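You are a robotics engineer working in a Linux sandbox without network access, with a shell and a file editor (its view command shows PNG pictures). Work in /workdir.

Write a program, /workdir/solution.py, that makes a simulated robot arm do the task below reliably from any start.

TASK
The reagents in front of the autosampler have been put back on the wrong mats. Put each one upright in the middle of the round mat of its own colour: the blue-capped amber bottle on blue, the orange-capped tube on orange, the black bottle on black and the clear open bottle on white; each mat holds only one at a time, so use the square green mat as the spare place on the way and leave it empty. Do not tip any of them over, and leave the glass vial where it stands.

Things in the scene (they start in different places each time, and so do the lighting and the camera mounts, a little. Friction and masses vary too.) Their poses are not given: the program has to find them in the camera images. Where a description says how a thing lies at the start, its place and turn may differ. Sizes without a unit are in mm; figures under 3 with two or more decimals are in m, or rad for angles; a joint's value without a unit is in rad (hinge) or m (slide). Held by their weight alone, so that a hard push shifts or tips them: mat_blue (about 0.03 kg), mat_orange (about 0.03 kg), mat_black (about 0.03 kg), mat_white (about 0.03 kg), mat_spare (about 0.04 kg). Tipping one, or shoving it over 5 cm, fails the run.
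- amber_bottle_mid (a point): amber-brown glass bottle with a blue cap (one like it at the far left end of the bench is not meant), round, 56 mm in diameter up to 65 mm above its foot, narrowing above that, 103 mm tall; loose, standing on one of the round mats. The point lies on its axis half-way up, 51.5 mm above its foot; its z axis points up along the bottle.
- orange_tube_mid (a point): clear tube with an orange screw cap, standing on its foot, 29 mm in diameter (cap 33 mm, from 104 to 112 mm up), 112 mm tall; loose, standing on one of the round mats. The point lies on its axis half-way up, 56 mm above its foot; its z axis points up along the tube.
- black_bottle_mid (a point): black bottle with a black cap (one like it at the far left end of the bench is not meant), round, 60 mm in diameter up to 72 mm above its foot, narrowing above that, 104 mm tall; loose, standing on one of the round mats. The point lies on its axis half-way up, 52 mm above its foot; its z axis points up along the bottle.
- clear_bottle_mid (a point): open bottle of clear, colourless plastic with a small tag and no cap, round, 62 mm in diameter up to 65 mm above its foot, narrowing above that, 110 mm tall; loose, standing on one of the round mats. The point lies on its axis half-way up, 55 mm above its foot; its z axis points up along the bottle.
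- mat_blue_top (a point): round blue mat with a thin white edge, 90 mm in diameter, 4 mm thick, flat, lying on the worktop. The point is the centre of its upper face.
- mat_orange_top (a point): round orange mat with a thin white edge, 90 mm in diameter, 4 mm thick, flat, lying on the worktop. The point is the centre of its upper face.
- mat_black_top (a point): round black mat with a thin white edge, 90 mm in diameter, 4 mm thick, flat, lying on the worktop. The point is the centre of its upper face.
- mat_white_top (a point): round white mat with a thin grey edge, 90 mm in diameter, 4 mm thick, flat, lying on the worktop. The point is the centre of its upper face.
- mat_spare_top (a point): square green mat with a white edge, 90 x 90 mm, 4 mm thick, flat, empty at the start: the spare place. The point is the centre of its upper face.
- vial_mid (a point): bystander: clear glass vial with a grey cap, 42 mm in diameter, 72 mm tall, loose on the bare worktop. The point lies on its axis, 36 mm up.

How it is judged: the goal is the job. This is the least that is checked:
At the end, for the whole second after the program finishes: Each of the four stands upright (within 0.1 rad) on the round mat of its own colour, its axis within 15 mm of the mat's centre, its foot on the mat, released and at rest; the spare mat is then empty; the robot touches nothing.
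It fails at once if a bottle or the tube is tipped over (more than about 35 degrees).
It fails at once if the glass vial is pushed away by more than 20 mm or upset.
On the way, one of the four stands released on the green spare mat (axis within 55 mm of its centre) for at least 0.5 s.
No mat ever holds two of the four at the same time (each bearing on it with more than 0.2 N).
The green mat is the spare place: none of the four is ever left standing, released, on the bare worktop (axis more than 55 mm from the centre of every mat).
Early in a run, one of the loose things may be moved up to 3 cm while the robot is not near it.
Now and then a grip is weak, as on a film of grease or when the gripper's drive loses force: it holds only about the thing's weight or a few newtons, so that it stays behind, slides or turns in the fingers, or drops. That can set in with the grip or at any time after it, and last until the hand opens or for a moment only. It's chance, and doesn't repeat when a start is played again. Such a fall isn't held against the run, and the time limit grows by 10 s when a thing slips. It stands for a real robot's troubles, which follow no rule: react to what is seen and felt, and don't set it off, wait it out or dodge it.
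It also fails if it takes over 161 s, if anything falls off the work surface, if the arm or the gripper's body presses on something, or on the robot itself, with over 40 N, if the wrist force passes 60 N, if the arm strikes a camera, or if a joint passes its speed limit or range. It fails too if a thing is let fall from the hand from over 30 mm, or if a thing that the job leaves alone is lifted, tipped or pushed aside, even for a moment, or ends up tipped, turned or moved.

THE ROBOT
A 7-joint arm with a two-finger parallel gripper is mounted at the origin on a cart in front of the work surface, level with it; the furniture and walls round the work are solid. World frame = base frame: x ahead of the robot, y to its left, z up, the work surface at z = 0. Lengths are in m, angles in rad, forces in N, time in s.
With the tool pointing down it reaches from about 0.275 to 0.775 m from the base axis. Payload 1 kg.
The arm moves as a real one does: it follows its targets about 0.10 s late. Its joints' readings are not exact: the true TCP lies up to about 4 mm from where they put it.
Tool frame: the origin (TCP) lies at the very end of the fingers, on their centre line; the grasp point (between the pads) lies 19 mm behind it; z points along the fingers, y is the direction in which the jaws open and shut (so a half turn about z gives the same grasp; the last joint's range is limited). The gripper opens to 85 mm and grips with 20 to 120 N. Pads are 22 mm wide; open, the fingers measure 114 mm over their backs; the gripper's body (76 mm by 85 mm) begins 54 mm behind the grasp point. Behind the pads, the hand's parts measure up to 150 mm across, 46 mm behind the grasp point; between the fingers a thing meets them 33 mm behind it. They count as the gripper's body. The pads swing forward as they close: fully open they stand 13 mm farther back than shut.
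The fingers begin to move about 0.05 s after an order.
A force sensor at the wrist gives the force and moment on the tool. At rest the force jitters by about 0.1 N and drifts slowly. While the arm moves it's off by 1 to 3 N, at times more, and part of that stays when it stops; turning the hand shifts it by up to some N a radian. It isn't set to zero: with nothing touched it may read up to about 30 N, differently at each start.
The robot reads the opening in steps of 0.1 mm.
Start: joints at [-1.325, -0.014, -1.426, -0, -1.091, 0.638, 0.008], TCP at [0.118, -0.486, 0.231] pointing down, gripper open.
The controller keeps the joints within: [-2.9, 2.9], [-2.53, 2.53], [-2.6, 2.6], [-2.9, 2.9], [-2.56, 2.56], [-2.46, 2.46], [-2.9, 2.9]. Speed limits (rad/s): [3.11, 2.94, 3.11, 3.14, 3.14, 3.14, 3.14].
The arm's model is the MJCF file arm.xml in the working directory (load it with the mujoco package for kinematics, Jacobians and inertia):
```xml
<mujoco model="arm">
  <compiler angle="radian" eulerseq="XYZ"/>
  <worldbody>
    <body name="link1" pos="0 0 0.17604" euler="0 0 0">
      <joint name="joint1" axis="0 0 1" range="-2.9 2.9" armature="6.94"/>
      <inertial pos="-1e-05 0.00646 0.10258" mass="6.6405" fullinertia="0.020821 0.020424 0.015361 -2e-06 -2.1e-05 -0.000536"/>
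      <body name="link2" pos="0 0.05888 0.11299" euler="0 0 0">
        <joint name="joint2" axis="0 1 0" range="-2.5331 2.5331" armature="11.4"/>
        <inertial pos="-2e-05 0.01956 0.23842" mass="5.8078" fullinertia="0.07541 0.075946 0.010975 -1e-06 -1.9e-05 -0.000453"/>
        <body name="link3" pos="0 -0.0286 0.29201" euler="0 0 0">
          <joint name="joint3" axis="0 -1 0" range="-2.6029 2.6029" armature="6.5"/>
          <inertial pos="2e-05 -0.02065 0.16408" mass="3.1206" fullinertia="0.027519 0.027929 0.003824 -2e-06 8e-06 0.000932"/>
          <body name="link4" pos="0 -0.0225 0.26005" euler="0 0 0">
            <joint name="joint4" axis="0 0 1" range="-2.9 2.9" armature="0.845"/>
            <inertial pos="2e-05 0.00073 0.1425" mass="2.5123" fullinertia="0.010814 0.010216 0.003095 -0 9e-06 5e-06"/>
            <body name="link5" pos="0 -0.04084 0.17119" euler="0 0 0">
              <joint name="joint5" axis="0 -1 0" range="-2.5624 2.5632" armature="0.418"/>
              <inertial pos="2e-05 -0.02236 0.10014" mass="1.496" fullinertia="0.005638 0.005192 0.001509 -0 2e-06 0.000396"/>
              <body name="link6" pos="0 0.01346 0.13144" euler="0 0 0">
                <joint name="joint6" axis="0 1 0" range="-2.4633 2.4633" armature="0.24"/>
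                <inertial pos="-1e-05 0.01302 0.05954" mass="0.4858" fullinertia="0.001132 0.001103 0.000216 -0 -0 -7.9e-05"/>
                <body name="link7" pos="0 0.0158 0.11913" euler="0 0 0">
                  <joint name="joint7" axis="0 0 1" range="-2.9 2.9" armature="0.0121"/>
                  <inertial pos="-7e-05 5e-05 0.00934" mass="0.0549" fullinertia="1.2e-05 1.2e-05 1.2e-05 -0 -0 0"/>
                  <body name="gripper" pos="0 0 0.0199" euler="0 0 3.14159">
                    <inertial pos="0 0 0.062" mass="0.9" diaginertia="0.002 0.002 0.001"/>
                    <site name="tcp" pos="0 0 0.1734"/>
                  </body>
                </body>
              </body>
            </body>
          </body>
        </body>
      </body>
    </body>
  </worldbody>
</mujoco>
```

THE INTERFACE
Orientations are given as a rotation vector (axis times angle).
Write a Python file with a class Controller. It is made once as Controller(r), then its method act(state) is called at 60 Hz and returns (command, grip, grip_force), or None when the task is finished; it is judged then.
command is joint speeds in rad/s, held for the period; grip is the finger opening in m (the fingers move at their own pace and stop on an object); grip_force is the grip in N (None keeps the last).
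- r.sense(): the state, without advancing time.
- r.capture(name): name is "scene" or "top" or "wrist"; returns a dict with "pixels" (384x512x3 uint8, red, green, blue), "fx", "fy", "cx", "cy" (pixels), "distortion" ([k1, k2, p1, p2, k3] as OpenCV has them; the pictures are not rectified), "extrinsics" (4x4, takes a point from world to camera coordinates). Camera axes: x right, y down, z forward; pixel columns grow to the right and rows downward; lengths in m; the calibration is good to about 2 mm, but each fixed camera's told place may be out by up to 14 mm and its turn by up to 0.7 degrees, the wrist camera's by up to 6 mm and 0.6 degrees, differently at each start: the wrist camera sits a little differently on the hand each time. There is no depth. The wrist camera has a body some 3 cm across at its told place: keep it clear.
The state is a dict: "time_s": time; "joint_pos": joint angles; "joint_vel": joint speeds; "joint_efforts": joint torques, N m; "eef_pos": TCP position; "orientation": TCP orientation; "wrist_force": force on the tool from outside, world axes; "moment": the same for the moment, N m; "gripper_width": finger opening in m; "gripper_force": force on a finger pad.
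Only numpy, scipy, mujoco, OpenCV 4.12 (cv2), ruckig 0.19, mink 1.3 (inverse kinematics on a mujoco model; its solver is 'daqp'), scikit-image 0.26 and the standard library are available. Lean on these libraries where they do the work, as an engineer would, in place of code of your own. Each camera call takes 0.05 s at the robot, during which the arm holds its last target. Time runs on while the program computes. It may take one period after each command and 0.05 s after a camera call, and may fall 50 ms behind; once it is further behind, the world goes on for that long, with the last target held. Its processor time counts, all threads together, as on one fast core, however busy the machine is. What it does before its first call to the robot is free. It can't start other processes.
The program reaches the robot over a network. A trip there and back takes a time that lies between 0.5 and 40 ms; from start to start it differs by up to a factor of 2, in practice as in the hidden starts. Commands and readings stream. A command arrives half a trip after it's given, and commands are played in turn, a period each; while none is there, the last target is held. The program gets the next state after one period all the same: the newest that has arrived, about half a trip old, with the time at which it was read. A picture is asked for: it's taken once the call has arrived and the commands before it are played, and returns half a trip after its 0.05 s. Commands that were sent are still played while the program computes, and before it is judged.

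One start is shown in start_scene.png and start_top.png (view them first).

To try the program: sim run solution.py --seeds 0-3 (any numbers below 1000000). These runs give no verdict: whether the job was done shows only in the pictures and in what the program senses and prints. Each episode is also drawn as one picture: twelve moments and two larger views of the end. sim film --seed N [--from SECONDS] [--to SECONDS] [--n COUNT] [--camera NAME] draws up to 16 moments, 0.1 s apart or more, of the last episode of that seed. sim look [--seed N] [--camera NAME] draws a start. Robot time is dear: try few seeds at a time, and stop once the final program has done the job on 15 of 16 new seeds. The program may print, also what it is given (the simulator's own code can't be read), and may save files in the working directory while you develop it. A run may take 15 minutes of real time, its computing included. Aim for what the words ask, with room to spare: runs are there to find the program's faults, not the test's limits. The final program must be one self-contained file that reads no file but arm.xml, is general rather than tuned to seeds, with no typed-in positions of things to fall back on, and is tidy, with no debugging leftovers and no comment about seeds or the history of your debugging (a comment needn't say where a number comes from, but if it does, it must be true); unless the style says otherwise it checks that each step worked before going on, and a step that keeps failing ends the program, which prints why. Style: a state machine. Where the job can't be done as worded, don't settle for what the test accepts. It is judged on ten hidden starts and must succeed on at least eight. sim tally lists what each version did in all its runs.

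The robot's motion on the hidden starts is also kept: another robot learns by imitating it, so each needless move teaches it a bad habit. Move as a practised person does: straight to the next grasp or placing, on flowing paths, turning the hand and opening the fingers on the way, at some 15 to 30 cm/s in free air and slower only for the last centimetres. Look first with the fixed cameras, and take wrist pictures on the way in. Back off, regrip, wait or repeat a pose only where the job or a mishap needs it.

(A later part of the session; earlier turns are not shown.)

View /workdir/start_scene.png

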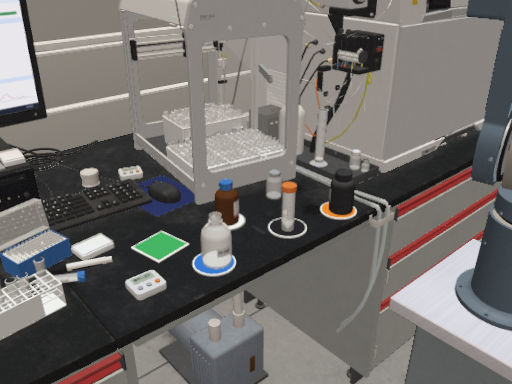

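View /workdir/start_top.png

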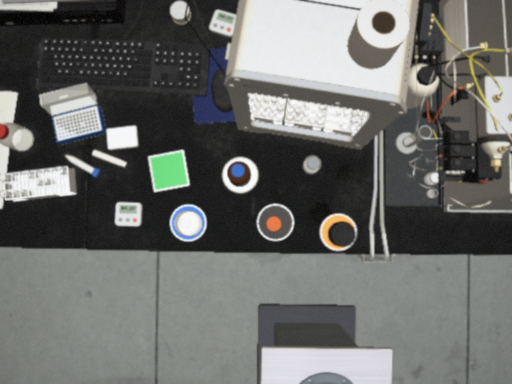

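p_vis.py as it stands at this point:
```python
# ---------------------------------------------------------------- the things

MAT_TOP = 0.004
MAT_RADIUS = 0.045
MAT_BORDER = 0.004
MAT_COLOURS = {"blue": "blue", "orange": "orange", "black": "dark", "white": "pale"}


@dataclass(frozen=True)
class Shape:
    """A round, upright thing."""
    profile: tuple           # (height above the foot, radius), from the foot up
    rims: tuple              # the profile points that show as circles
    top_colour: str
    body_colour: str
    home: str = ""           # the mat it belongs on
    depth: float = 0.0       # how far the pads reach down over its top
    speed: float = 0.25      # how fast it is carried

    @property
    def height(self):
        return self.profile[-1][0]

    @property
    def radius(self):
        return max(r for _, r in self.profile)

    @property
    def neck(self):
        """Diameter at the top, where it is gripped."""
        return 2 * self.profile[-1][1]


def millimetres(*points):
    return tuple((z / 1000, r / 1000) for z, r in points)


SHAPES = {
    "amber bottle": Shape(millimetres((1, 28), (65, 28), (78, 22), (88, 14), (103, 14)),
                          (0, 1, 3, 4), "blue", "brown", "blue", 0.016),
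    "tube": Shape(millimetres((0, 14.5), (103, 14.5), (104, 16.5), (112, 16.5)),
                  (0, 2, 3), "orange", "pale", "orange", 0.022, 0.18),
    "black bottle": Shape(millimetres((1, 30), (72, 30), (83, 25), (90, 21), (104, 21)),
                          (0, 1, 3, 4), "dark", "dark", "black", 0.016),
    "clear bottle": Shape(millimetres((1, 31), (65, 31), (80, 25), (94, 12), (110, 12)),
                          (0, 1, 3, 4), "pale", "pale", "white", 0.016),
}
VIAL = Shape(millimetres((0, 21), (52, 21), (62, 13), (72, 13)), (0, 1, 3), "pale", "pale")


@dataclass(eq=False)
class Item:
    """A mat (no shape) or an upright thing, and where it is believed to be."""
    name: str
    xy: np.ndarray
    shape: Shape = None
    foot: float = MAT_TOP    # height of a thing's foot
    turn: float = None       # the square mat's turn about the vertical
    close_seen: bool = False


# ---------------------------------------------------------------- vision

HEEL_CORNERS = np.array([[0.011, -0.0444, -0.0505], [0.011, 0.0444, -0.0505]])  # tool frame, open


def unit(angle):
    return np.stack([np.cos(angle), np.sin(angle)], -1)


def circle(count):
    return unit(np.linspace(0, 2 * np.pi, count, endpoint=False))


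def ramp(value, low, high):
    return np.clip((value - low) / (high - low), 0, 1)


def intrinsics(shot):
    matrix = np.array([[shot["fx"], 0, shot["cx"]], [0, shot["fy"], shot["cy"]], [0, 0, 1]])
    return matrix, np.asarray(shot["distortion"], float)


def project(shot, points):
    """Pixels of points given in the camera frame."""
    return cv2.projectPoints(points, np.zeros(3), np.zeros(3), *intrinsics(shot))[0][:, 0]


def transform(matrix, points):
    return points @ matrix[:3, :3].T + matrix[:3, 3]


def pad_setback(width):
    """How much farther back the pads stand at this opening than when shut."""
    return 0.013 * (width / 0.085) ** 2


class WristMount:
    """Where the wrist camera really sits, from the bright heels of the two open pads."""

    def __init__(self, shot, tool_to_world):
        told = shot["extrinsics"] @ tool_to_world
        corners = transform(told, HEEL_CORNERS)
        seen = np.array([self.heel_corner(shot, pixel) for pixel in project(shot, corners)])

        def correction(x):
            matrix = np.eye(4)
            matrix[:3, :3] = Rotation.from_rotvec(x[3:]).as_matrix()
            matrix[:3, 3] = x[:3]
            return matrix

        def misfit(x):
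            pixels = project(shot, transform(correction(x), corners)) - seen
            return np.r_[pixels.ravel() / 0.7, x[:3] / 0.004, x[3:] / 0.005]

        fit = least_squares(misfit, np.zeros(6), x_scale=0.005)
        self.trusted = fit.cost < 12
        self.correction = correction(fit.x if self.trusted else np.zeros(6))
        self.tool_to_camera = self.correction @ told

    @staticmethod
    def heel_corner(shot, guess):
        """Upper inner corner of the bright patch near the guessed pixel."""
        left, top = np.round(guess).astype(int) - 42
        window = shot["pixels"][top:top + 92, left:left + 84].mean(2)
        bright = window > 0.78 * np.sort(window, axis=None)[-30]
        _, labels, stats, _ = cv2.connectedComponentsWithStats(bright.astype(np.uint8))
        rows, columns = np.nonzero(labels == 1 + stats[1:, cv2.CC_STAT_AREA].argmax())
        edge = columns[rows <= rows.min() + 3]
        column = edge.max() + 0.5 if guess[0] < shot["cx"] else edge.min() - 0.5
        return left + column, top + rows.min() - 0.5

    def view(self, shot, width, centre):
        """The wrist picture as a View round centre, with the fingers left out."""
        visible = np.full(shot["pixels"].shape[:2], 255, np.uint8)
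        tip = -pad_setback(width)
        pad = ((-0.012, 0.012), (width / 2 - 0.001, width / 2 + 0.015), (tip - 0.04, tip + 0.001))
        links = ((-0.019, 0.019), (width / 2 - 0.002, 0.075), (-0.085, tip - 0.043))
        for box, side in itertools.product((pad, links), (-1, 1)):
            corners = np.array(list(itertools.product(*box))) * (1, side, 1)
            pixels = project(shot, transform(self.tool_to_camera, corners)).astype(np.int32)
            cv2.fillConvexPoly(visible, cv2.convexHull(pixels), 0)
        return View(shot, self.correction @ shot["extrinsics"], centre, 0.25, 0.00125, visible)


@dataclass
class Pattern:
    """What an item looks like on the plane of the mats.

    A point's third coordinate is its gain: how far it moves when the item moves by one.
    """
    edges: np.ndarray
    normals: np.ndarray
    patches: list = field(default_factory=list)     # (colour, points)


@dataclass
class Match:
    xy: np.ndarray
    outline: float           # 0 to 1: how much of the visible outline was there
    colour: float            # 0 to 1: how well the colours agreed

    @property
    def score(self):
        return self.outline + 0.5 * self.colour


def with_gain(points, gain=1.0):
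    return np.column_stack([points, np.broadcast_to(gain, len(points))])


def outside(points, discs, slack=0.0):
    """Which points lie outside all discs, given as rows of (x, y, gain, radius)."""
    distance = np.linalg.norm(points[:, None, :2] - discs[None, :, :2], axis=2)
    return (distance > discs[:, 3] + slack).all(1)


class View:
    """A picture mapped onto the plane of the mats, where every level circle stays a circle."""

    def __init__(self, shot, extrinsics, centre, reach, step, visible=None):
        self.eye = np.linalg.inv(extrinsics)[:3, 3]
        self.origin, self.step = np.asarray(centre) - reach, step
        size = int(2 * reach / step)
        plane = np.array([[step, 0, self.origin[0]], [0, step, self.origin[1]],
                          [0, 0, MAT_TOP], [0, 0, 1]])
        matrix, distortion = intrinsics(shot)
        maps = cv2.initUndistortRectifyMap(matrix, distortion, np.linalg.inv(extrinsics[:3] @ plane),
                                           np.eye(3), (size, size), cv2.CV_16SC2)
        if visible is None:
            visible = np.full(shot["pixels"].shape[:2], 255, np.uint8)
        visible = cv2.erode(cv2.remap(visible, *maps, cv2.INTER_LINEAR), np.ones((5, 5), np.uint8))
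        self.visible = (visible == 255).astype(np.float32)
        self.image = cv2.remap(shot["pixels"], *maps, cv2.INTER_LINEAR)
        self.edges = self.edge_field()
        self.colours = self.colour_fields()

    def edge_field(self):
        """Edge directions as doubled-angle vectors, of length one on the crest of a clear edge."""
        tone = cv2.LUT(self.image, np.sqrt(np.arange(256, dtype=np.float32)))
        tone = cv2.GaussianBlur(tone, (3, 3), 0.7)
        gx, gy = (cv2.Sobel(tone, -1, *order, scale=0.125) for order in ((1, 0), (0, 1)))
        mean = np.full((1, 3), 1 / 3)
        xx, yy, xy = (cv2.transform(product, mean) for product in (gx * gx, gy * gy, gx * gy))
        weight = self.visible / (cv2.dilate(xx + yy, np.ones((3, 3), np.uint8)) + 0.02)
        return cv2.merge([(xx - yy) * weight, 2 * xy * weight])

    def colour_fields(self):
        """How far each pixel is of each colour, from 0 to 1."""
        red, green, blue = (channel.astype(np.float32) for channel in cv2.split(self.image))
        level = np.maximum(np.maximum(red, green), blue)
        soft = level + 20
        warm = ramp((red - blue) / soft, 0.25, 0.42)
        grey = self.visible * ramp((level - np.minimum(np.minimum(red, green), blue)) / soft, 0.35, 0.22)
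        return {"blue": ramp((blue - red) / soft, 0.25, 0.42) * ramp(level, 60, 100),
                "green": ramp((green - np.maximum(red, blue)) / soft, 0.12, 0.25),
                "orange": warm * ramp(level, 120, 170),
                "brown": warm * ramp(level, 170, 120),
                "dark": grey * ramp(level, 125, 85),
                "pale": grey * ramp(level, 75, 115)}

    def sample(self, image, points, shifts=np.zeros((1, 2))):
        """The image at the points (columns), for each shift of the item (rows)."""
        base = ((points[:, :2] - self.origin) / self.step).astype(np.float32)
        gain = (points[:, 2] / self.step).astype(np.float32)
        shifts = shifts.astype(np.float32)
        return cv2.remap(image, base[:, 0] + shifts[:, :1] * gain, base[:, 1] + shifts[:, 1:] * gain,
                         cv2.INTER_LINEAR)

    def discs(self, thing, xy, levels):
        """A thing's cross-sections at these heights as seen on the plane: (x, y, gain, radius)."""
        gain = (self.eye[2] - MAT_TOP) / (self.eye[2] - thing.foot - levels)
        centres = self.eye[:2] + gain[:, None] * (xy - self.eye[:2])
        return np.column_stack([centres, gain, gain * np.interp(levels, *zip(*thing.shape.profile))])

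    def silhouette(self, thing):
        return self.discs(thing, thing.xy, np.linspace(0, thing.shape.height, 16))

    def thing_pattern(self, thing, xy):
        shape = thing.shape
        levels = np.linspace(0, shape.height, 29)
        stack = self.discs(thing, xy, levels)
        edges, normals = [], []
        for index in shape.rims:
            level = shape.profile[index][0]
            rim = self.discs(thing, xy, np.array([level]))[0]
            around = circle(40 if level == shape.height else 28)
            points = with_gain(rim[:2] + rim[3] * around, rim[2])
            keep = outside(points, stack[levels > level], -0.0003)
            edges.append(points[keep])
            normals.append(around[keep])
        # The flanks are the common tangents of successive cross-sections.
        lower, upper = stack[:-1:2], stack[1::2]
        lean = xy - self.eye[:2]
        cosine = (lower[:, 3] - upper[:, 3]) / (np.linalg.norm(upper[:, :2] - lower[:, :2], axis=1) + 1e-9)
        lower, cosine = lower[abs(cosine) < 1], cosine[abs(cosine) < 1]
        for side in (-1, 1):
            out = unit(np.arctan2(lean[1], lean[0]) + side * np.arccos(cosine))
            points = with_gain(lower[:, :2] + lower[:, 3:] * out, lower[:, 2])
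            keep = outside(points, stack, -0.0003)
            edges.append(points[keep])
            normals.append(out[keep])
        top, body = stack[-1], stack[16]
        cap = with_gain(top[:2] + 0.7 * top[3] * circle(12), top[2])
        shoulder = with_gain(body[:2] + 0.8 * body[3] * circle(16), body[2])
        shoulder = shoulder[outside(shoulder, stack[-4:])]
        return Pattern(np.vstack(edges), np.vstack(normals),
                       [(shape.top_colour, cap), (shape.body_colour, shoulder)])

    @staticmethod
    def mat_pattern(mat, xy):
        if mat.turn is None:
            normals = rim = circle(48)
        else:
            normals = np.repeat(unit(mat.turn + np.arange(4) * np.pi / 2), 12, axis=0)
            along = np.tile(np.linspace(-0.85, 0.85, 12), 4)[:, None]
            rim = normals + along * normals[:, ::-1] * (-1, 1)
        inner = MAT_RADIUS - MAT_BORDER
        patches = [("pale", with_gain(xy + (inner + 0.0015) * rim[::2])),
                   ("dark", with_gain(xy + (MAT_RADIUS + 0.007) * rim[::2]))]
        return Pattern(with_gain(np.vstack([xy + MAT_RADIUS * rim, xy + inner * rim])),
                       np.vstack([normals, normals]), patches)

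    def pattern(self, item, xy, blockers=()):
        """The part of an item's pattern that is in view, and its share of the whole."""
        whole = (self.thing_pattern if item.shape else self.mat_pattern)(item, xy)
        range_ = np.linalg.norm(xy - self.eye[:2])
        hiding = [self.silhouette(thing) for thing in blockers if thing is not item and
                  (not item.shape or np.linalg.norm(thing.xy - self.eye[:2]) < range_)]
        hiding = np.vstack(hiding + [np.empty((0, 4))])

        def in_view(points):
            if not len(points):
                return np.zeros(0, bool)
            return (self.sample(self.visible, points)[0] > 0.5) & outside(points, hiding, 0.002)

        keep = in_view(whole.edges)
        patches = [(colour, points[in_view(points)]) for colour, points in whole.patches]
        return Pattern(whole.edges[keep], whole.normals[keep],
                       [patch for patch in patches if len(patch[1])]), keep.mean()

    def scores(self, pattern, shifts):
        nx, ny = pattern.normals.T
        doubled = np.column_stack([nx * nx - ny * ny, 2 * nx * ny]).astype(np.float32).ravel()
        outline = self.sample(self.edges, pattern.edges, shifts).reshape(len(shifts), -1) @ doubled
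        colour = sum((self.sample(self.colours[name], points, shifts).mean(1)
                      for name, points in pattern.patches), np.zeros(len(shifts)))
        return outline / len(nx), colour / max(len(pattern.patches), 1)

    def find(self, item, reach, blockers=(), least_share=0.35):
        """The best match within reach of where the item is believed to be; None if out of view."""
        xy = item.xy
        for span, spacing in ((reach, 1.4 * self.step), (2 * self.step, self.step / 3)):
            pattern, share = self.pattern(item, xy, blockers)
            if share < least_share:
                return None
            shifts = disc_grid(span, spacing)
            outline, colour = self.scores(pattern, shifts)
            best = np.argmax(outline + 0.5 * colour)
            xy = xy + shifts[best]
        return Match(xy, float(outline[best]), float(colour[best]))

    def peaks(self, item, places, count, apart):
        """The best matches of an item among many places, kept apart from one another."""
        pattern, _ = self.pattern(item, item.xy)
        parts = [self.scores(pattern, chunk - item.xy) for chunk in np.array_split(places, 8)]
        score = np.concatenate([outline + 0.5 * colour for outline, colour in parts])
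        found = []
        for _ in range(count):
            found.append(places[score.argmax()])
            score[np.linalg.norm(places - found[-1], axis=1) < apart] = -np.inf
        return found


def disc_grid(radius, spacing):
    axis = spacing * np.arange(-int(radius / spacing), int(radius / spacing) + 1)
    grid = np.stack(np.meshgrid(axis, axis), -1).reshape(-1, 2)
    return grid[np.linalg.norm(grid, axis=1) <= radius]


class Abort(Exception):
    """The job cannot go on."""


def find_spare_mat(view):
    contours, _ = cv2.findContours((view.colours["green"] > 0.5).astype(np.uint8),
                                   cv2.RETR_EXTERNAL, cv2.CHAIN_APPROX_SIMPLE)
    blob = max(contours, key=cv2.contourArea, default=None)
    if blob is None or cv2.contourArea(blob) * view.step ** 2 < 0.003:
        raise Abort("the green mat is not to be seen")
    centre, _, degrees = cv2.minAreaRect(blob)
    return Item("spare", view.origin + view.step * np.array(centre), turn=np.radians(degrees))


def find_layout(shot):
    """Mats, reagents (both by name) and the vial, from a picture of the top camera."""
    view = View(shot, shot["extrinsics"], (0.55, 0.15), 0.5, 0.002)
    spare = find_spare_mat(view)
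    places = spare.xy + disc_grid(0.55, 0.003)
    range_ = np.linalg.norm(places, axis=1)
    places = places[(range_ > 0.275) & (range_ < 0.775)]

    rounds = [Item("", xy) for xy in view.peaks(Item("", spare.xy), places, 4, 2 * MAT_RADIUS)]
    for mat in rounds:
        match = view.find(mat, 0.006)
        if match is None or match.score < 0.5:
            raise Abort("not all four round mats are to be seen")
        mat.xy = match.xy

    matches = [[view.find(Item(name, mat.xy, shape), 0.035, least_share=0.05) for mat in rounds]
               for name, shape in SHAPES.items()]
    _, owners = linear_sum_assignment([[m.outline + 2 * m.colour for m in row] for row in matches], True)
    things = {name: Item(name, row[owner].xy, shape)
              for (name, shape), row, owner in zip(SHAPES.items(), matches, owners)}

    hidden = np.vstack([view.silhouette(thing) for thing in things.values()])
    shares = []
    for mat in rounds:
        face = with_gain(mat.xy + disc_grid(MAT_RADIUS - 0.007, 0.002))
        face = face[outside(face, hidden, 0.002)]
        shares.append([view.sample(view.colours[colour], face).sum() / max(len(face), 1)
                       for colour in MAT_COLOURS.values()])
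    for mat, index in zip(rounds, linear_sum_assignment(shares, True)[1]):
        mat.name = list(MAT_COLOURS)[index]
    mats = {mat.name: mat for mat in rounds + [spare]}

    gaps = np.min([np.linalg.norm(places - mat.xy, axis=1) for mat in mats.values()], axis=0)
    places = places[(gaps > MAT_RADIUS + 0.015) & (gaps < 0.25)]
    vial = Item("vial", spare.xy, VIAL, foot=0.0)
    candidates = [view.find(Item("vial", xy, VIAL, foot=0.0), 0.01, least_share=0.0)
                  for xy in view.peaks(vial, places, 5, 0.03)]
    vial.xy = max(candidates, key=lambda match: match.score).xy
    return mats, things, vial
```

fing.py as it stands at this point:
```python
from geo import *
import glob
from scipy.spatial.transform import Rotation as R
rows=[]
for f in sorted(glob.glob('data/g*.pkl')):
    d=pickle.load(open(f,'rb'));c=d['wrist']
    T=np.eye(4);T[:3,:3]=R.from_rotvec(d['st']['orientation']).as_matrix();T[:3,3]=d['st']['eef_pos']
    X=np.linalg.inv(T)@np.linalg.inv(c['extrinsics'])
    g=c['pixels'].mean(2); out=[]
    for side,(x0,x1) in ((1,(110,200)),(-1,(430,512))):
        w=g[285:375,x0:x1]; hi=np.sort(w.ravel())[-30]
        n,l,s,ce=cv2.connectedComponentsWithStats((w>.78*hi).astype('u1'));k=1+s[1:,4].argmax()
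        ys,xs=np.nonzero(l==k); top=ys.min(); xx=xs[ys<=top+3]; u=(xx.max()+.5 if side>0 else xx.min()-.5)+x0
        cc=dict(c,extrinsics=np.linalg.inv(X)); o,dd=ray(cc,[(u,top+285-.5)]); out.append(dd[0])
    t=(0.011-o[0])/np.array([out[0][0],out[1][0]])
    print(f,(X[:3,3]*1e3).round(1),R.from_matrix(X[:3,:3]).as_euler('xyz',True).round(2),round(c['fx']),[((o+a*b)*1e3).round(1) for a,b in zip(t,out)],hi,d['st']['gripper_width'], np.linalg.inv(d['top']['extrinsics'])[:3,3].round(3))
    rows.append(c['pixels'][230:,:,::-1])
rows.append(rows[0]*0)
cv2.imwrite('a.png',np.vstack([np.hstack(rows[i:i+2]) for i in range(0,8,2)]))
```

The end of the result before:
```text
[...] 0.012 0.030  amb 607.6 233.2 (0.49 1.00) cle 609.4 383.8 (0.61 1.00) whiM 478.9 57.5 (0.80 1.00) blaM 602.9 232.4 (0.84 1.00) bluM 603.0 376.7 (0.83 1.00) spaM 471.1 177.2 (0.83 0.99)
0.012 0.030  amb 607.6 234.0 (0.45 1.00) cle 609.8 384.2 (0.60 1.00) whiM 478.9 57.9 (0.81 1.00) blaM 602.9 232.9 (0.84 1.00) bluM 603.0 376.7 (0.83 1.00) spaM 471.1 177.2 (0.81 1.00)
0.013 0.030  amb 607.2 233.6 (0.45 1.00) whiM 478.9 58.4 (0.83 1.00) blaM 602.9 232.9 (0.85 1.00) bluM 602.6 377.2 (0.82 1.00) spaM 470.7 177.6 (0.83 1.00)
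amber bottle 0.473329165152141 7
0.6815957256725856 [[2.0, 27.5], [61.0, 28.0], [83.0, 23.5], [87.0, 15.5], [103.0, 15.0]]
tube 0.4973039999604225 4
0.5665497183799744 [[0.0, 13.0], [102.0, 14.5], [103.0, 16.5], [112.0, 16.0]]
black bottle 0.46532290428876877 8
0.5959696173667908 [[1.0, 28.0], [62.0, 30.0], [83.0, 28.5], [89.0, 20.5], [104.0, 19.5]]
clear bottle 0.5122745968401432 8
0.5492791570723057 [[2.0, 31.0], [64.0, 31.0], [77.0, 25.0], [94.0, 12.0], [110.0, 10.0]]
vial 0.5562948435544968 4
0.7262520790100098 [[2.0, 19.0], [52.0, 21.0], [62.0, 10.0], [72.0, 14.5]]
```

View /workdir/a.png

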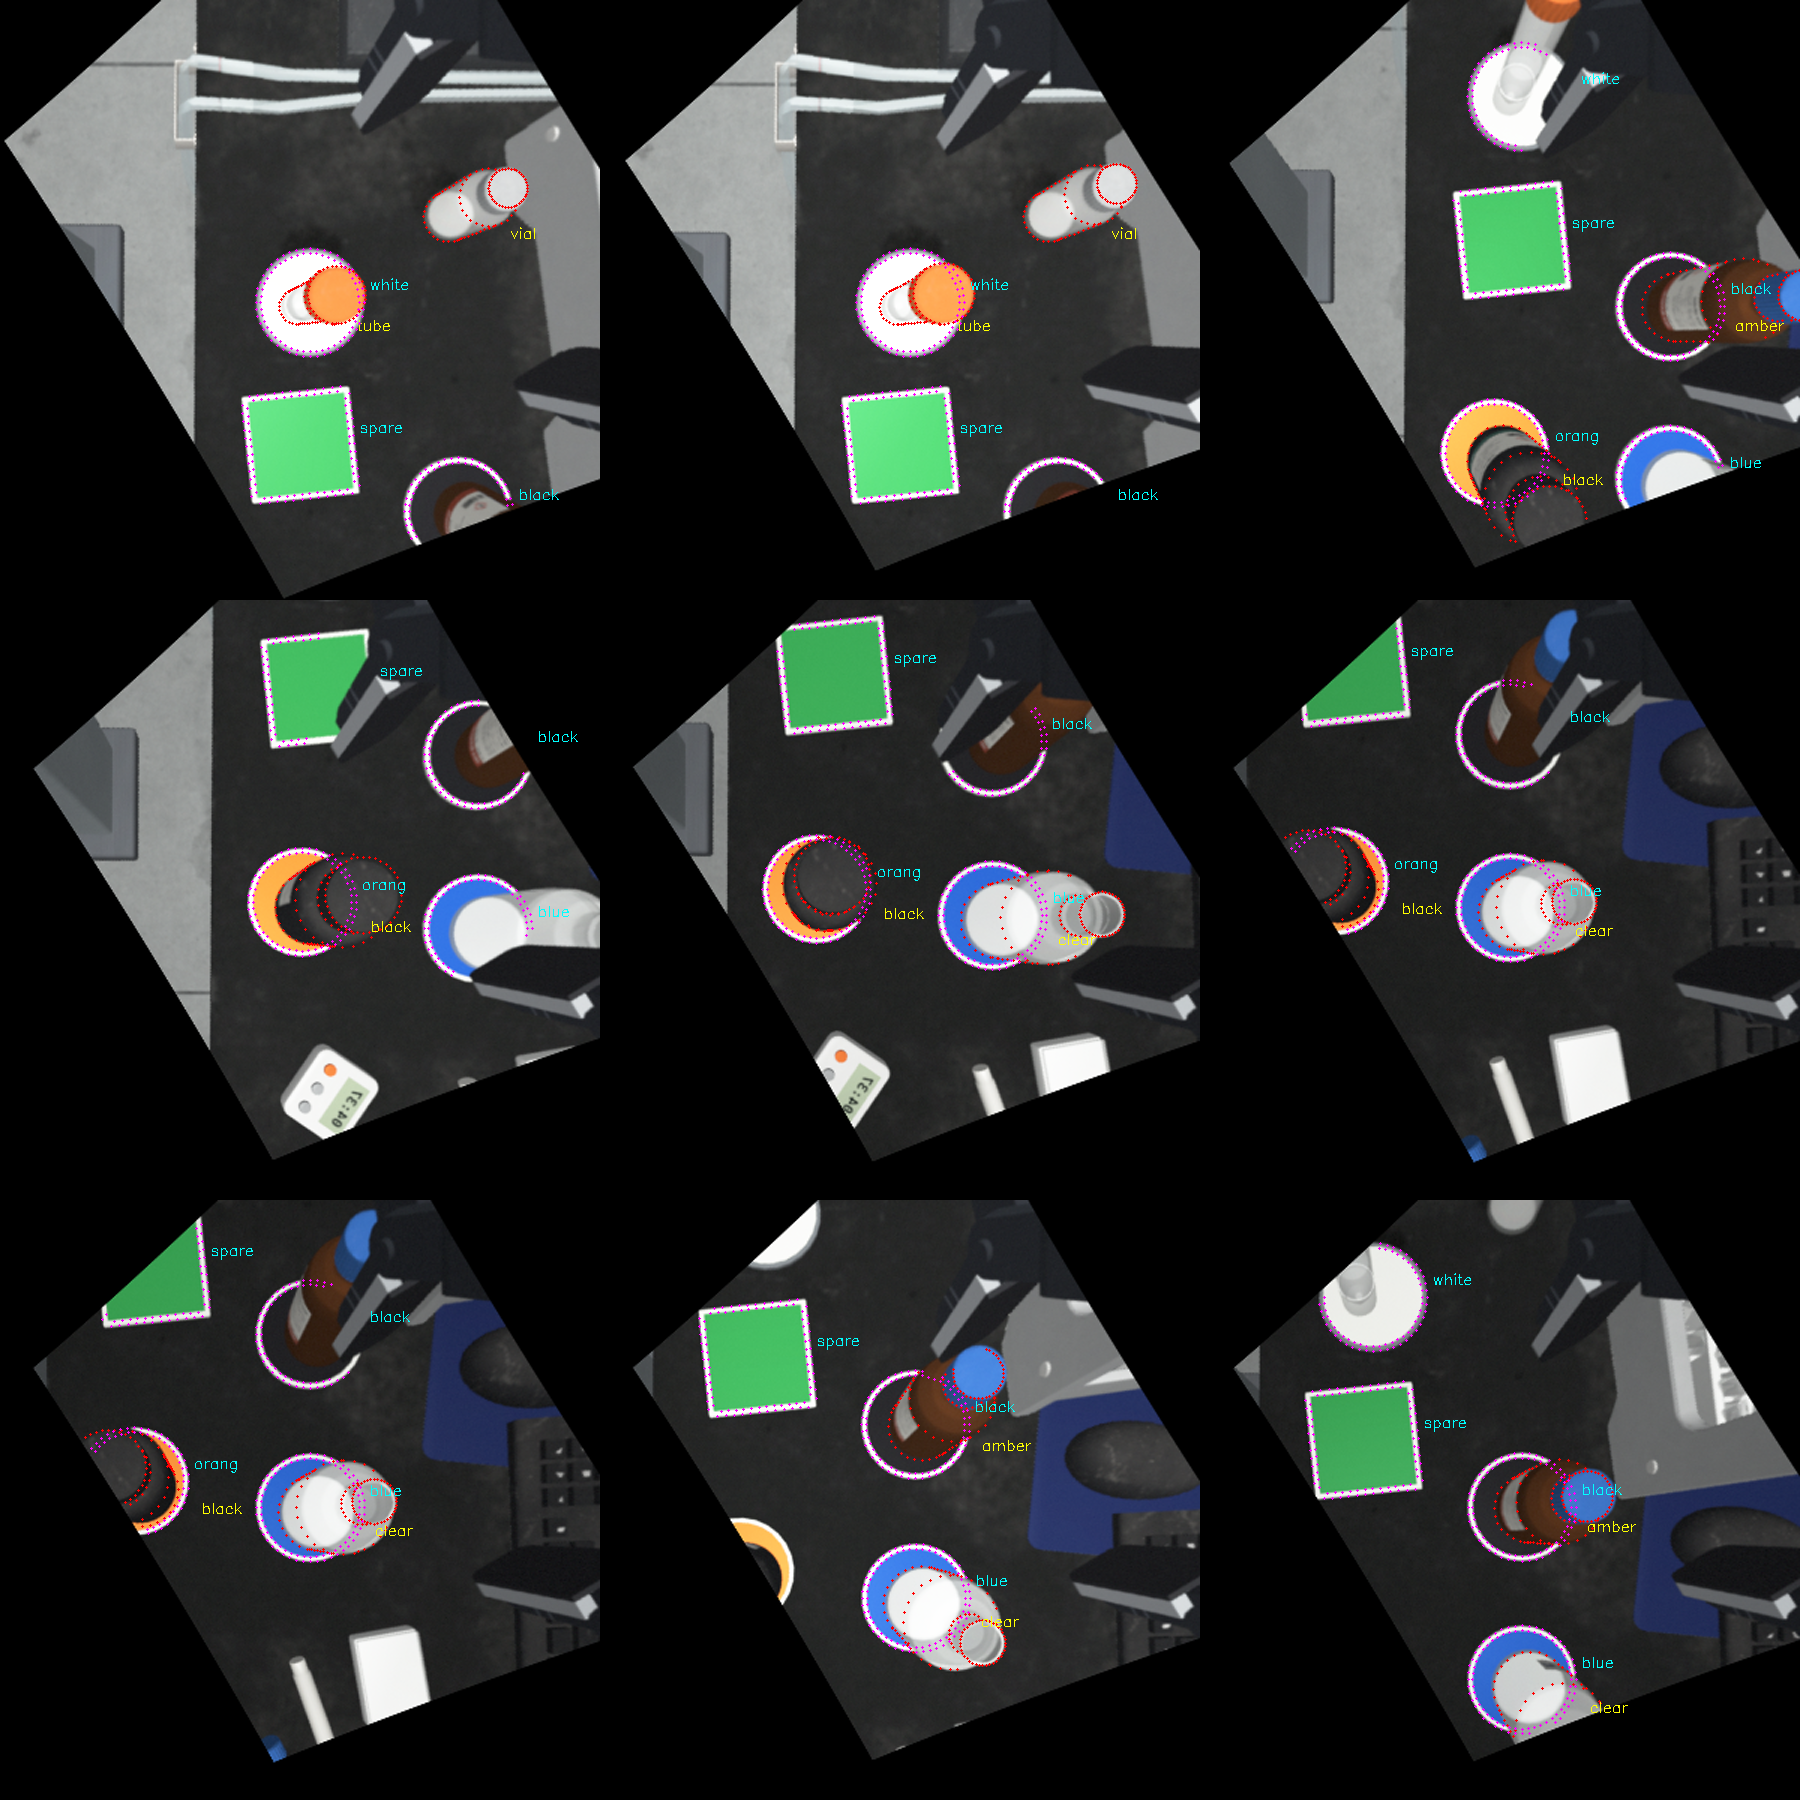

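```bash
cd /workdir; python - <<'E'
s=open('p_vis.py').read()
s=s.replace("(1, 28), (65, 28), (78, 22), (88, 14), (103, 14)","(2, 28), (63, 28), (80, 23), (87, 15), (103, 15)").replace('"blue", "brown", "blue", 0.016','"blue", "brown", "blue", 0.014')
s=s.replace("(0, 14.5), (103, 14.5), (104, 16.5), (112, 16.5)","(0, 14), (102, 14.5), (103, 16.5), (112, 16.3)")
s=s.replace("(1, 30), (72, 30), (83, 25), (90, 21), (104, 21)","(1, 29), (68, 30), (82, 27), (89, 20), (104, 20)").replace('"black", 0.016','"black", 0.014')
s=s.replace("(1, 31), (65, 31), (80, 25), (94, 12), (110, 12)","(2, 31), (65, 31), (78, 25), (94, 12), (110, 11.7)").replace('"white", 0.016','"white", 0.015')
s=s.replace("(0, 21), (52, 21), (62, 13), (72, 13)","(1, 20), (52, 21), (62, 13), (72, 14)")
open('p_vis.py','w').write(s)
E
cat > p_mot.py <<'E'
# ---------------------------------------------------------------- motion

PERIOD = 1 / 60
FULL_OPENING = 0.085
GRIP_FORCE = 25.0
SPEED, LIFT_SPEED, ACCELERATION, JERK = 0.26, 0.20, 0.9, 7.0
# The camera is kept on the robot's side, and the hand leans back that way, away from the autosampler.
HAND_AZIMUTH, HAND_LEAN = 2.5, np.radians(10)
TALLEST = MAT_TOP + max(shape.height for shape in SHAPES.values())
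TRAVEL_HEIGHT = TALLEST + 0.04
SIDE_MARGIN, TOP_MARGIN = 0.018, 0.012


def hand_rotation(azimuth, lean):
    return Rotation.from_euler("ZXY", [azimuth, np.pi, -lean]).as_matrix()


def profile(start, *legs):
    """Jerk-limited positions, one a period; a leg is (end, speed at the end, top speed)."""
    request, trajectory = ruckig.InputParameter(1), ruckig.Trajectory(1)
    request.current_position = [start]
    request.max_acceleration, request.max_jerk = [ACCELERATION], [JERK]
    positions, clock = [], 0.0
    for end, end_speed, top_speed in legs:
        request.target_position, request.target_velocity = [end], [end_speed]
        request.max_velocity = [top_speed]
        ruckig.Ruckig(1).calculate(request, trajectory)
        while clock < trajectory.duration:
            positions.append(trajectory.at_time(clock)[0][0])
            clock += PERIOD
        clock -= trajectory.duration
        request.current_position, request.current_velocity = [end], [end_speed]
    return np.array(positions + [legs[-1][0]])


def at(samples, tick):
    return samples[np.clip(tick, 0, len(samples) - 1)]


def curves(start, end, bends):
    """Cubic Bezier curves from start to end; a bend is how far two control points lie to the left."""
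    u = np.linspace(0, 1, 60)[:, None]
    chord = end - start
    left = np.array([-chord[1], chord[0]]) / (np.linalg.norm(chord) + 1e-9)
    aside = np.asarray(bends, float) @ np.hstack([3 * u * (1 - u) ** 2, 3 * u ** 2 * (1 - u)]).T
    return start + u * chord + aside[..., None] * left


def length(route):
    return np.linalg.norm(np.diff(route, axis=-2), axis=-1).sum(-1)


def reach_route(start, end):
    """The straightest way for the empty hand that does not cut in towards the arm's base."""
    options = curves(start, end, [(bend, bend) for bend in np.linspace(-0.3, 0.3, 31)])
    nearest = min(0.38, np.linalg.norm(start), np.linalg.norm(end)) - 1e-3
    cut = np.maximum(nearest - np.linalg.norm(options, axis=2).min(1), 0)
    return options[np.argmin(length(options) + 100 * cut)]


def gaps(route, shape, obstacles):
    """Sideways room beyond the margin between a carried thing and each (xy, shape) obstacle."""
    return np.array([np.linalg.norm(route - xy, axis=-1) - shape.radius - other.radius - SIDE_MARGIN
                     for xy, other in obstacles])


def carry_route(start, end, shape, obstacles, mats):
    """(route, low): a gentle curve between the obstacles if there is one, else straight over them.

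    Curves stay within the area spanned by the mats, which is known to be free of other things.
    """
    span = np.linalg.norm(end - start)
    bends = np.linspace(-1, 1, 11) * min(0.13, 0.55 * span)
    options = curves(start, end, [(a, b) for a in bends for b in bends if abs(a - b) <= 0.6 * span])
    room = gaps(options, shape, obstacles)
    wanted = np.minimum(np.minimum(room[:, 0, 0], room[:, 0, -1]), 0) - 0.001
    hull = ConvexHull([*mats, start, end]).equations
    free = ((room.min(2) >= wanted[:, None]).all(0)
            & ((options @ hull[:, :2].T + hull[:, 2]).max((1, 2)) < 0.02))
    if not free.any():
        return curves(start, end, [(0, 0)])[0], False
    return options[np.argmin(np.where(free, length(options), np.inf))], True


class Move:
    """Rise, travel and descent of the TCP, overlapped as far as the heights to be cleared allow.

    floor holds the least height for each point of the route. Within `play` of either end, the
    hand is free to go up or down.
    """

    def __init__(self, route, floor, start_height, cruise, descent, speed, play):
        self.route, self.floor, self.cruise, self.play = route, floor, cruise, play
        self.stations = np.r_[0, np.cumsum(np.linalg.norm(np.diff(route, axis=0), axis=1) + 1e-9)]
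        self.along = profile(0, (self.stations[-1], 0, speed))
        self.rise = profile(start_height, (cruise, 0, LIFT_SPEED))
        self.fall = profile(cruise, *descent)
        self.shift, self.shifted, self.shift_start = np.zeros(2), np.zeros(1), 0
        ticks = np.arange(len(self.along))
        needed = np.where(self.along > play, self.least_height(self.along), -1)
        self.travel_start = next((wait for wait in range(len(self.rise))
                                  if (at(self.rise, ticks + wait) >= needed).all()), len(self.rise))
        self.fall_start = self.earliest_fall(len(self.rise) // 2)

    def least_height(self, station):
        return np.interp(station, self.stations, self.floor)

    def earliest_fall(self, first):
        last = max(self.travel_start + len(self.along), self.shift_start + len(self.shifted), first)
        ticks = np.arange(first, last)
        station = at(self.along, ticks - self.travel_start)
        to_go = (self.stations[-1] - station
                 + self.shifted[-1] - at(self.shifted, ticks - self.shift_start))
        needed = np.where((to_go > self.play) & (station > self.play), self.least_height(station), -1)
        rising = at(self.rise, ticks) - self.cruise
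        return next((start for start in range(first, last)
                     if (rising + at(self.fall, ticks - start) >= needed).all()), last)

    def redirect(self, tick, end):
        """Blend in a corrected end point; to be called before the descent begins."""
        distance = np.linalg.norm(end - self.route[-1])
        self.shift = (end - self.route[-1]) / (distance + 1e-9)
        self.shifted, self.shift_start = profile(0, (distance, 0, 0.12)), tick
        self.fall_start = self.earliest_fall(tick)

    def progress(self, tick):
        return at(self.along, tick - self.travel_start) / self.stations[-1]

    def position(self, tick):
        station = at(self.along, tick - self.travel_start)
        xy = np.array([np.interp(station, self.stations, axis) for axis in self.route.T])
        height = at(self.rise, tick) + at(self.fall, tick - self.fall_start) - self.cruise
        return np.r_[xy + self.shift * at(self.shifted, tick - self.shift_start), height]

    @property
    def ticks(self):
        return max(self.travel_start + len(self.along), self.fall_start + len(self.fall),
                   self.shift_start + len(self.shifted))


class Arm:
    """Turns TCP poses, one a period, into joint speeds."""

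    def __init__(self):
        model = mujoco.MjModel.from_xml_path("arm.xml")
        self.configuration = mink.Configuration(model)
        self.hand = mink.FrameTask("tcp", "site", position_cost=1.0, orientation_cost=0.3)
        self.posture = mink.PostureTask(model, cost=0.002, gain=0.01)
        self.limits = [mink.ConfigurationLimit(model, min_distance_from_limits=0.05),
                       mink.VelocityLimit(model, {f"joint{i}": 2.4 for i in range(1, 8)})]
        self.position = self.rotation = None
        self.velocity = np.zeros(3)

    def start(self, joints):
        self.configuration.update(np.array(joints))
        self.posture.set_target(np.array(joints))
        pose = self.configuration.get_transform_frame_to_world("tcp", "site").as_matrix()
        self.position, self.rotation = pose[:3, 3], pose[:3, :3]

    def step(self, position, rotation):
        self.velocity = (position - self.position) / PERIOD
        self.position, self.rotation = np.array(position), rotation
        self.hand.set_target(mink.SE3.from_rotation_and_translation(mink.SO3.from_matrix(rotation),
                                                                    self.position))
        speeds = mink.solve_ik(self.configuration, [self.hand, self.posture], PERIOD, "daqp",
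                               damping=1e-9, limits=self.limits)
        self.configuration.integrate_inplace(speeds, PERIOD)
        return speeds


E
cat > p_ctl.py <<'E'
# ---------------------------------------------------------------- the job

ON_MAT = 0.055               # a thing this near to a mat's centre takes up that mat
CENTRED = 0.009
MAX_FAILURES = 4             # for each reagent
TIME_LIMIT = 155.0


class State(enum.Enum):
    SURVEY = enum.auto()
    CHOOSE = enum.auto()
    REACH = enum.auto()
    GRIP = enum.auto()
    CARRY = enum.auto()
    RELEASE = enum.auto()
    SEARCH = enum.auto()
    WITHDRAW = enum.auto()
    DONE = enum.auto()


def convincing(match):
    return match is not None and match.outline > 0.3 and match.colour > 0.7


class Controller:
    def __init__(self, robot):
        self.robot, self.arm = robot, Arm()
        self.handlers = {State.SURVEY: self.survey, State.CHOOSE: self.choose, State.REACH: self.reach,
                         State.GRIP: self.grip, State.CARRY: self.carry, State.RELEASE: self.release,
                         State.SEARCH: self.search, State.WITHDRAW: self.withdraw}
        self.state = State.SURVEY
        self.sensed = self.mount = None
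        self.opening = FULL_OPENING
        self.mats, self.things, self.vial = {}, {}, None
        self.top_error = np.zeros(2)     # from where the top camera sees things to where they are
        self.thing = self.goal = None    # the reagent in work and the mat it goes to
        self.in_hand = None              # from the TCP to the foot of the held thing
        self.failures = dict.fromkeys(SHAPES, 0)
        self.commands = self.run()

    def act(self, state):
        self.sensed = state
        return next(self.commands, None)

    def run(self):
        try:
            while self.state is not State.DONE:
                if self.sensed["time_s"] > TIME_LIMIT:
                    raise Abort("time is up")
                self.state = yield from self.handlers[self.state]()
            print("Done: every reagent stands on its own mat.")
        except Abort as reason:
            print(f"Gave up in {self.state.name}: {reason}.")
            yield from self.halt()

    # ---- states

    def survey(self):
        """Find the layout with the top camera, and the wrist camera's seat from the fingers."""
        self.arm.start(self.sensed["joint_pos"])
        tool = np.eye(4)
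        tool[:3, :3], tool[:3, 3] = self.arm.rotation, self.arm.position
        self.mount = WristMount(self.robot.capture("wrist"), tool)
        if not self.mount.trusted:
            print("The fingers were not recognised; using the wrist camera's told place.")
        self.mats, self.things, self.vial = find_layout(self.robot.capture("top"))
        yield from self.wait(1)
        return State.CHOOSE

    def choose(self):
        """Pick the next reagent and the mat it goes to."""
        places = {name: thing.xy for name, thing in self.things.items()}
        moves = self.next_moves(places)
        if not moves:
            return State.WITHDRAW
        if len(moves) > 1:
            moves.sort(key=lambda move: self.effort(places, self.arm.position[:2], *move))
        self.thing, self.goal = self.things[moves[0][0]], self.mats[moves[0][1]]
        yield from self.wait(1)
        return State.REACH

    def reach(self):
        """Bring the open fingers round the reagent's top, aiming by a picture on the way in."""
        thing, start = self.thing, self.arm.position
        target = self.grasp_position(thing)
        route = reach_route(start[:2], target[:2])
        move = Move(route, np.full(len(route), TALLEST + TOP_MARGIN), start[2],
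                    max(start[2], TRAVEL_HEIGHT),
                    [(target[2] + 0.012, -0.07, LIFT_SPEED), (target[2], 0, 0.07)], SPEED, 0.006)
        turning = self.turn_to_work()
        force = self.force()
        tick, aimed = 0, False
        while tick < move.ticks:
            if not aimed and tick >= move.fall_start:
                if thing not in self.look(thing):
                    yield from self.halt()
                    return self.failed(f"the {thing.name} is not where it was")
                move.redirect(tick, self.grasp_position(thing)[:2])
                force, aimed = self.force(), True
            if self.arm.position[2] > TALLEST + TOP_MARGIN:
                self.opening = self.opening_for(thing)
            if aimed and np.linalg.norm(self.force() - force) > 12:
                yield from self.halt()
                return self.failed(f"the fingers met something on the way to the {thing.name}")
            yield self.command(move.position(tick), turning(move.progress(tick)))
            tick += 1
        return State.GRIP

    def grip(self):
        """Close the fingers, and check by width, force and sight that they hold the reagent."""
        thing = self.thing
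        yield from self.wait(2)
        self.opening = 0.0
        yield from self.wait_for_fingers(lambda: self.sensed["gripper_force"] > 0.5 * GRIP_FORCE)
        if abs(self.sensed["gripper_width"] - thing.shape.neck) > 0.008:
            return self.failed(f"the fingers did not close on the {thing.name}")
        self.look(thing, 0.012)
        self.look_from_top()
        self.in_hand = np.r_[thing.xy, thing.foot] - self.arm.position
        return State.CARRY

    def carry(self):
        """Take the reagent to its mat and lower it until the mat bears it."""
        thing, shape, start = self.thing, self.thing.shape, self.arm.position
        obstacles = [(other.xy, other.shape) for other in self.standing() if other is not thing]
        route, low = carry_route(thing.xy, self.goal.xy, shape, obstacles,
                                 [mat.xy for mat in self.mats.values()])
        floor = np.full(len(route), MAT_TOP + 0.008)
        if not low:
            for room, (_, other) in zip(gaps(route, shape, obstacles), obstacles):
                floor = np.maximum(floor, np.where(room < 0.005, MAT_TOP + other.height + TOP_MARGIN, 0))
        cruise = max(floor.max() + 0.006, MAT_TOP + shape.depth + 0.008)
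        hang = -self.in_hand[2]
        rest = MAT_TOP + hang
        move = Move(route - self.in_hand[:2], floor + hang, start[2], cruise + hang,
                    [(rest + 0.014, -0.05, LIFT_SPEED), (rest + 0.002, -0.012, 0.05),
                     (rest - 0.006, 0, 0.012)], shape.speed, 0.004)
        width = self.sensed["gripper_width"]
        forces = []
        tick, aimed = 0, False
        while tick < move.ticks:
            thing.xy = self.sensed["eef_pos"][:2] + self.in_hand[:2]
            thing.foot = self.sensed["eef_pos"][2] - hang
            if self.sensed["gripper_width"] < width - 0.006:
                yield from self.halt()
                return self.failed(f"the {thing.name} slipped out of the fingers")
            if not aimed and tick >= move.fall_start:
                self.look(self.goal, held=thing)
                move.redirect(tick, self.goal.xy - self.in_hand[:2])
                aimed = True
            forces.append(self.force()[2])
            if aimed and thing.foot < MAT_TOP + 0.02 and forces[-1] - np.median(forces[-20:]) > 3.0:
                break
            yield self.command(move.position(tick))
            tick += 1
        thing.foot = MAT_TOP
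        return State.RELEASE

    def release(self):
        """Open the fingers, and check that the reagent stands where it should."""
        thing = self.thing
        self.opening = self.opening_for(thing)
        yield from self.wait_for_fingers(lambda: self.sensed["gripper_width"] > self.opening - 0.006)
        if thing not in self.look(thing, 0.02):
            return self.failed(f"the {thing.name} is not seen standing after its release")
        if self.goal.name != "spare" and np.linalg.norm(thing.xy - self.goal.xy) > CENTRED:
            self.failed(f"the {thing.name} stands off the centre of its mat")
        return State.CHOOSE

    def search(self):
        """After a mishap: rise above the place and find the reagent again."""
        thing = self.thing
        self.opening = FULL_OPENING
        yield from self.wait(12)
        yield from self.go_straight(np.r_[self.arm.position[:2], max(self.arm.position[2], 0.21)])
        yield from self.wait(12)
        thing.foot = MAT_TOP
        if thing not in self.look(thing, 0.09):
            raise Abort(f"the {thing.name} is not standing anywhere in view")
        if self.mat_under(thing.xy) is None:
            thing.foot = 0.0
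        return State.CHOOSE

    def withdraw(self):
        """Lift the hand clear and check the result once more."""
        yield from self.go_straight(np.r_[self.arm.position[:2], TRAVEL_HEIGHT + 0.03])
        yield from self.wait(8)
        if self.thing and self.thing not in self.look(self.thing, 0.02):
            return self.failed(f"the {self.thing.name} no longer stands on its mat")
        places = {name: thing.xy for name, thing in self.things.items()}
        return State.CHOOSE if self.next_moves(places) else State.DONE

    def failed(self, what):
        self.failures[self.thing.name] += 1
        if self.failures[self.thing.name] > MAX_FAILURES:
            raise Abort(f"{what}, after {MAX_FAILURES} earlier failures with it")
        print(f"At {self.sensed['time_s']:.1f} s {what}; trying again.")
        return State.SEARCH

    # ---- order of the moves

    def mat_under(self, xy):
        mat = min(self.mats.values(), key=lambda mat: np.linalg.norm(mat.xy - xy))
        return mat.name if np.linalg.norm(mat.xy - xy) < ON_MAT else None

    def next_moves(self, places):
        """The useful (reagent, mat) moves with the reagents at these places."""
        on = {name: self.mat_under(xy) for name, xy in places.items()}
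        todo = [name for name, xy in places.items()
                if np.linalg.norm(xy - self.mats[SHAPES[name].home].xy) > CENTRED]
        stray = [name for name in todo if on[name] is None]

        def free(mat, name):
            return all(on[other] != mat for other in places if other != name)

        homeward = [(name, SHAPES[name].home) for name in stray or todo if free(SHAPES[name].home, name)]
        if homeward or not todo:
            return homeward
        refuge = next(mat for mat in ("spare", *self.mats) if free(mat, None))
        return [(name, refuge) for name in stray or todo if on[name] != "spare"]

    def effort(self, places, hand, name, mat):
        """Way length of the best ending that begins with this move; lifting over things counts extra."""
        goal = self.mats[mat].xy
        obstacles = [(xy, SHAPES[other]) for other, xy in places.items() if other != name]
        route, low = carry_route(places[name], goal, SHAPES[name], obstacles + [(self.vial.xy, VIAL)],
                                 [mat.xy for mat in self.mats.values()])
        after = {**places, name: goal}
        return (np.linalg.norm(places[name] - hand) + length(route) + (0 if low else 0.5)
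                + min((self.effort(after, goal, *move) for move in self.next_moves(after)), default=0))

    # ---- looking

    def standing(self):
        return [*self.things.values(), self.vial]

    def look(self, target, reach=0.045, held=None):
        """Take a wrist picture, update what is in view, and return the items that were seen."""
        centre = self.sensed["eef_pos"][:2] - 0.06 * unit(HAND_AZIMUTH)
        view = self.mount.view(self.robot.capture("wrist"), self.sensed["gripper_width"], centre)
        mats, standing = list(self.mats.values()), self.standing()
        if not any(mat.close_seen for mat in mats):
            errors = [match.xy - mat.xy for mat in mats if convincing(match := view.find(mat, 0.045))]
            self.top_error = np.median(errors, axis=0) if errors else np.zeros(2)
            for item in mats + standing:
                item.xy = item.xy + self.top_error
        seen = []
        for item in standing + mats:
            if item is held:
                continue
            match = view.find(item, reach if item is target else 0.036, standing,
                              0.3 if item is target else 0.5)
            if convincing(match):
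                item.xy, item.close_seen = match.xy, True
                seen.append(item)
        return seen

    def look_from_top(self):
        """Notice bystanders that have been moved outside the wrist camera's view."""
        shot = self.robot.capture("top")
        extrinsics = shot["extrinsics"].copy()
        extrinsics[:3, 3] -= extrinsics[:3, :2] @ self.top_error
        view = View(shot, extrinsics, np.mean([mat.xy for mat in self.mats.values()], axis=0), 0.35, 0.002)
        for item in self.standing():
            match = view.find(item, 0.036) if item is not self.thing else None
            if convincing(match) and np.linalg.norm(match.xy - item.xy) > 0.012:
                item.xy = match.xy

    # ---- moving

    @staticmethod
    def opening_for(thing):
        return min(thing.shape.neck + 0.036, FULL_OPENING)

    @staticmethod
    def grasp_position(thing):
        """The TCP position that puts the pads' centre line across the middle of the gripped part."""
        shape = thing.shape
        axis = hand_rotation(HAND_AZIMUTH, HAND_LEAN)[:, 2]
        middle = np.r_[thing.xy, thing.foot + shape.height - shape.depth / 2]
        return middle + axis * (shape.depth / 2 + pad_setback(shape.neck))

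    def turn_to_work(self):
        """The hand's rotation by progress along a move: from the present one to the working one."""
        x_axis, z_axis = self.arm.rotation[:, 0], self.arm.rotation[:, 2]
        azimuth, lean = np.arctan2(x_axis[1], x_axis[0]), np.arccos(np.clip(-z_axis[2], -1, 1))

        def rotation(progress):
            share = min(progress / 0.85, 1)
            share = share * share * (3 - 2 * share)
            return hand_rotation(azimuth + share * (HAND_AZIMUTH - azimuth),
                                 lean + share * (HAND_LEAN - lean))
        return rotation

    def force(self):
        return np.array(self.sensed["wrist_force"])

    def command(self, position, rotation=None):
        speeds = self.arm.step(position, self.arm.rotation if rotation is None else rotation)
        return speeds, self.opening, GRIP_FORCE

    def wait(self, ticks):
        for _ in range(ticks):
            yield self.command(self.arm.position)

    def wait_for_fingers(self, arrived):
        """Hold still until the fingers have arrived, or have stood still for a while."""
        widths = []
        while len(widths) < 90:
            yield from self.wait(1)
            widths.append(self.sensed["gripper_width"])
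            if len(widths) > 6 and arrived() or len(widths) > 18 and np.ptp(widths[-8:]) < 0.0003:
                return

    def halt(self):
        velocity = self.arm.velocity
        for share in np.linspace(1, 0, 8)[1:]:
            yield self.command(self.arm.position + share * velocity * PERIOD)

    def go_straight(self, end):
        start = self.arm.position
        distance = np.linalg.norm(end - start)
        for travelled in profile(0, (distance, 0, LIFT_SPEED)):
            yield self.command(start + (end - start) * travelled / (distance + 1e-9))
E
cat > p_dev.py <<'E'


import pickle, os, time
_C = Controller
class _R:
    def __init__(s, r, c): s.r, s.c = r, c
    def capture(s, n):
        p = s.r.capture(n); s.c.pics.append(dict(p, name=n, st=s.c.sensed, state=s.c.state.name)); return p
    def sense(s): return s.r.sense()
class Controller(_C):
    def __init__(s, r):
        s.pics, s.log, s.looks = [], [], []
        super().__init__(_R(r, s))
    def look(s, target, *a, **k):
        its = s.standing() + list(s.mats.values()); old = [i.xy.copy() for i in its]; first = not any(m.close_seen for m in s.mats.values())
        before=[(i.name,i.xy.copy(),i.foot,i.turn,bool(i.shape)) for i in its]
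        seen = super().look(target, *a, **k)
        s.pics[-1]['items'] = [(i.name, i.xy.copy(), i.foot, i.turn, bool(i.shape), i in seen) for i in its]; s.pics[-1]['prior']=before; s.pics[-1]['target']=target.name
        if first: print('top error', (s.top_error*1e3).round())
        d = [(i.name + ('' if i.shape else 'M'), ((i.xy - o - first*s.top_error)*1e3).round().tolist()) for i, o in zip(its, old) if np.linalg.norm(i.xy - o - first*s.top_error) > .007]
        if d: print('  %.1f %s jump' % (s.sensed['time_s'], s.state.name), d)
        if target not in seen: print('  %.1f %s unseen' % (s.sensed['time_s'], s.state.name), target.name)
        return seen
    def look_from_top(s):
        its = s.standing(); old = [i.xy.copy() for i in its]
        super().look_from_top()
        d = [(i.name, ((i.xy - o)*1e3).round().tolist()) for i, o in zip(its, old) if np.linalg.norm(i.xy - o) > .007]
        if d: print('  %.1f top jump' % s.sensed['time_s'], d)
    def act(s, st):
        t=time.process_time()
        try:
            c = super().act(st)
        except Exception:
            import traceback; traceback.print_exc(); c=None
        s.log.append((st, s.state.name, s.arm.position.copy(), s.opening, s.thing.name if s.thing else '', time.process_time()-t, s.arm.configuration.q.copy()))
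        if c is None:
            print('final', {n: (np.linalg.norm(t.xy - s.mats[t.shape.home].xy)*1e3).round(1).item() for n, t in s.things.items()})
            s.robot.capture('top'); s.robot.capture('scene')
            k = len(os.listdir('runs')); print('log', k)
            pickle.dump((s.pics, s.log), open('runs/%d.pkl' % k, 'wb'))
        return c
E
cat > build.sh <<'E'
cat p_head.py p_vis.py p_mot.py p_ctl.py > solution.py; cat solution.py p_dev.py > dev.py
E
mkdir -p runs; sh build.sh
cat > tplan.py <<'E'
import pickle,glob,time
from solution import *
for f in sorted(glob.glob('data/g*.pkl')):
    d=pickle.load(open(f,'rb'))
    c=Controller(None);c.mats,c.things,c.vial=find_layout(d['top'])
    pl={n:t.xy for n,t in c.things.items()};hand=np.array([.118,-.486]);out=[];t0=time.time()
    while mv:=c.next_moves(pl):
        n,m=min(mv,key=lambda x:c.effort(pl,hand,*x));g=c.mats[m].xy
        r,low=carry_route(pl[n],g,SHAPES[n],[(x,SHAPES[o]) for o,x in pl.items() if o!=n]+[(c.vial.xy,VIAL)],[x.xy for x in c.mats.values()])
        out.append('%s>%s %s %.2f/%.2f'%(n[:5],m,'low' if low else 'HIGH',length(r),np.linalg.norm(g-pl[n])));pl[n]=hand=g
    print(round(time.time()-t0,2),out)
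print(hand_rotation(2.5,.17).round(2))
E
python tplan.py
```

```text
0.04 ['clear>spare low 0.25/0.25', 'amber>blue low 0.15/0.15', 'black>black low 0.19/0.19', 'tube>orange low 0.35/0.30', 'clear>white low 0.12/0.12']
0.03 ['amber>spare low 0.14/0.14', 'black>black low 0.17/0.17', 'tube>orange low 0.17/0.17', 'clear>white low 0.13/0.13', 'amber>blue low 0.21/0.20']
0.06 ['clear>spare low 0.13/0.13', 'tube>orange HIGH 0.41/0.41', 'clear>white low 0.29/0.28', 'black>spare low 0.14/0.14', 'amber>blue low 0.22/0.22', 'black>black low 0.28/0.28']
0.06 ['tube>spare HIGH 0.34/0.34', 'clear>white low 0.21/0.21', 'tube>orange low 0.12/0.12', 'black>spare low 0.21/0.21', 'amber>blue low 0.22/0.22', 'black>black low 0.14/0.14']
0.06 ['black>spare low 0.14/0.14', 'tube>orange low 0.32/0.31', 'black>black low 0.16/0.16', 'clear>spare low 0.26/0.25', 'amber>blue low 0.26/0.26', 'clear>white low 0.12/0.12']
0.06 ['tube>spare HIGH 0.45/0.45', 'black>black low 0.13/0.13', 'tube>orange low 0.32/0.32', 'amber>spare low 0.24/0.24', 'clear>white low 0.12/0.12', 'amber>blue low 0.18/0.18']
0.03 ['amber>spare low 0.18/0.18', 'black>black HIGH 0.28/0.28', 'tube>orange low 0.14/0.14', 'clear>white HIGH 0.23/0.23', 'amber>blue low 0.13/0.13']
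[[-0.79  0.6   0.14]
 [ 0.59  0.8  -0.1 ]
 [-0.17  0.   -0.99]]
```

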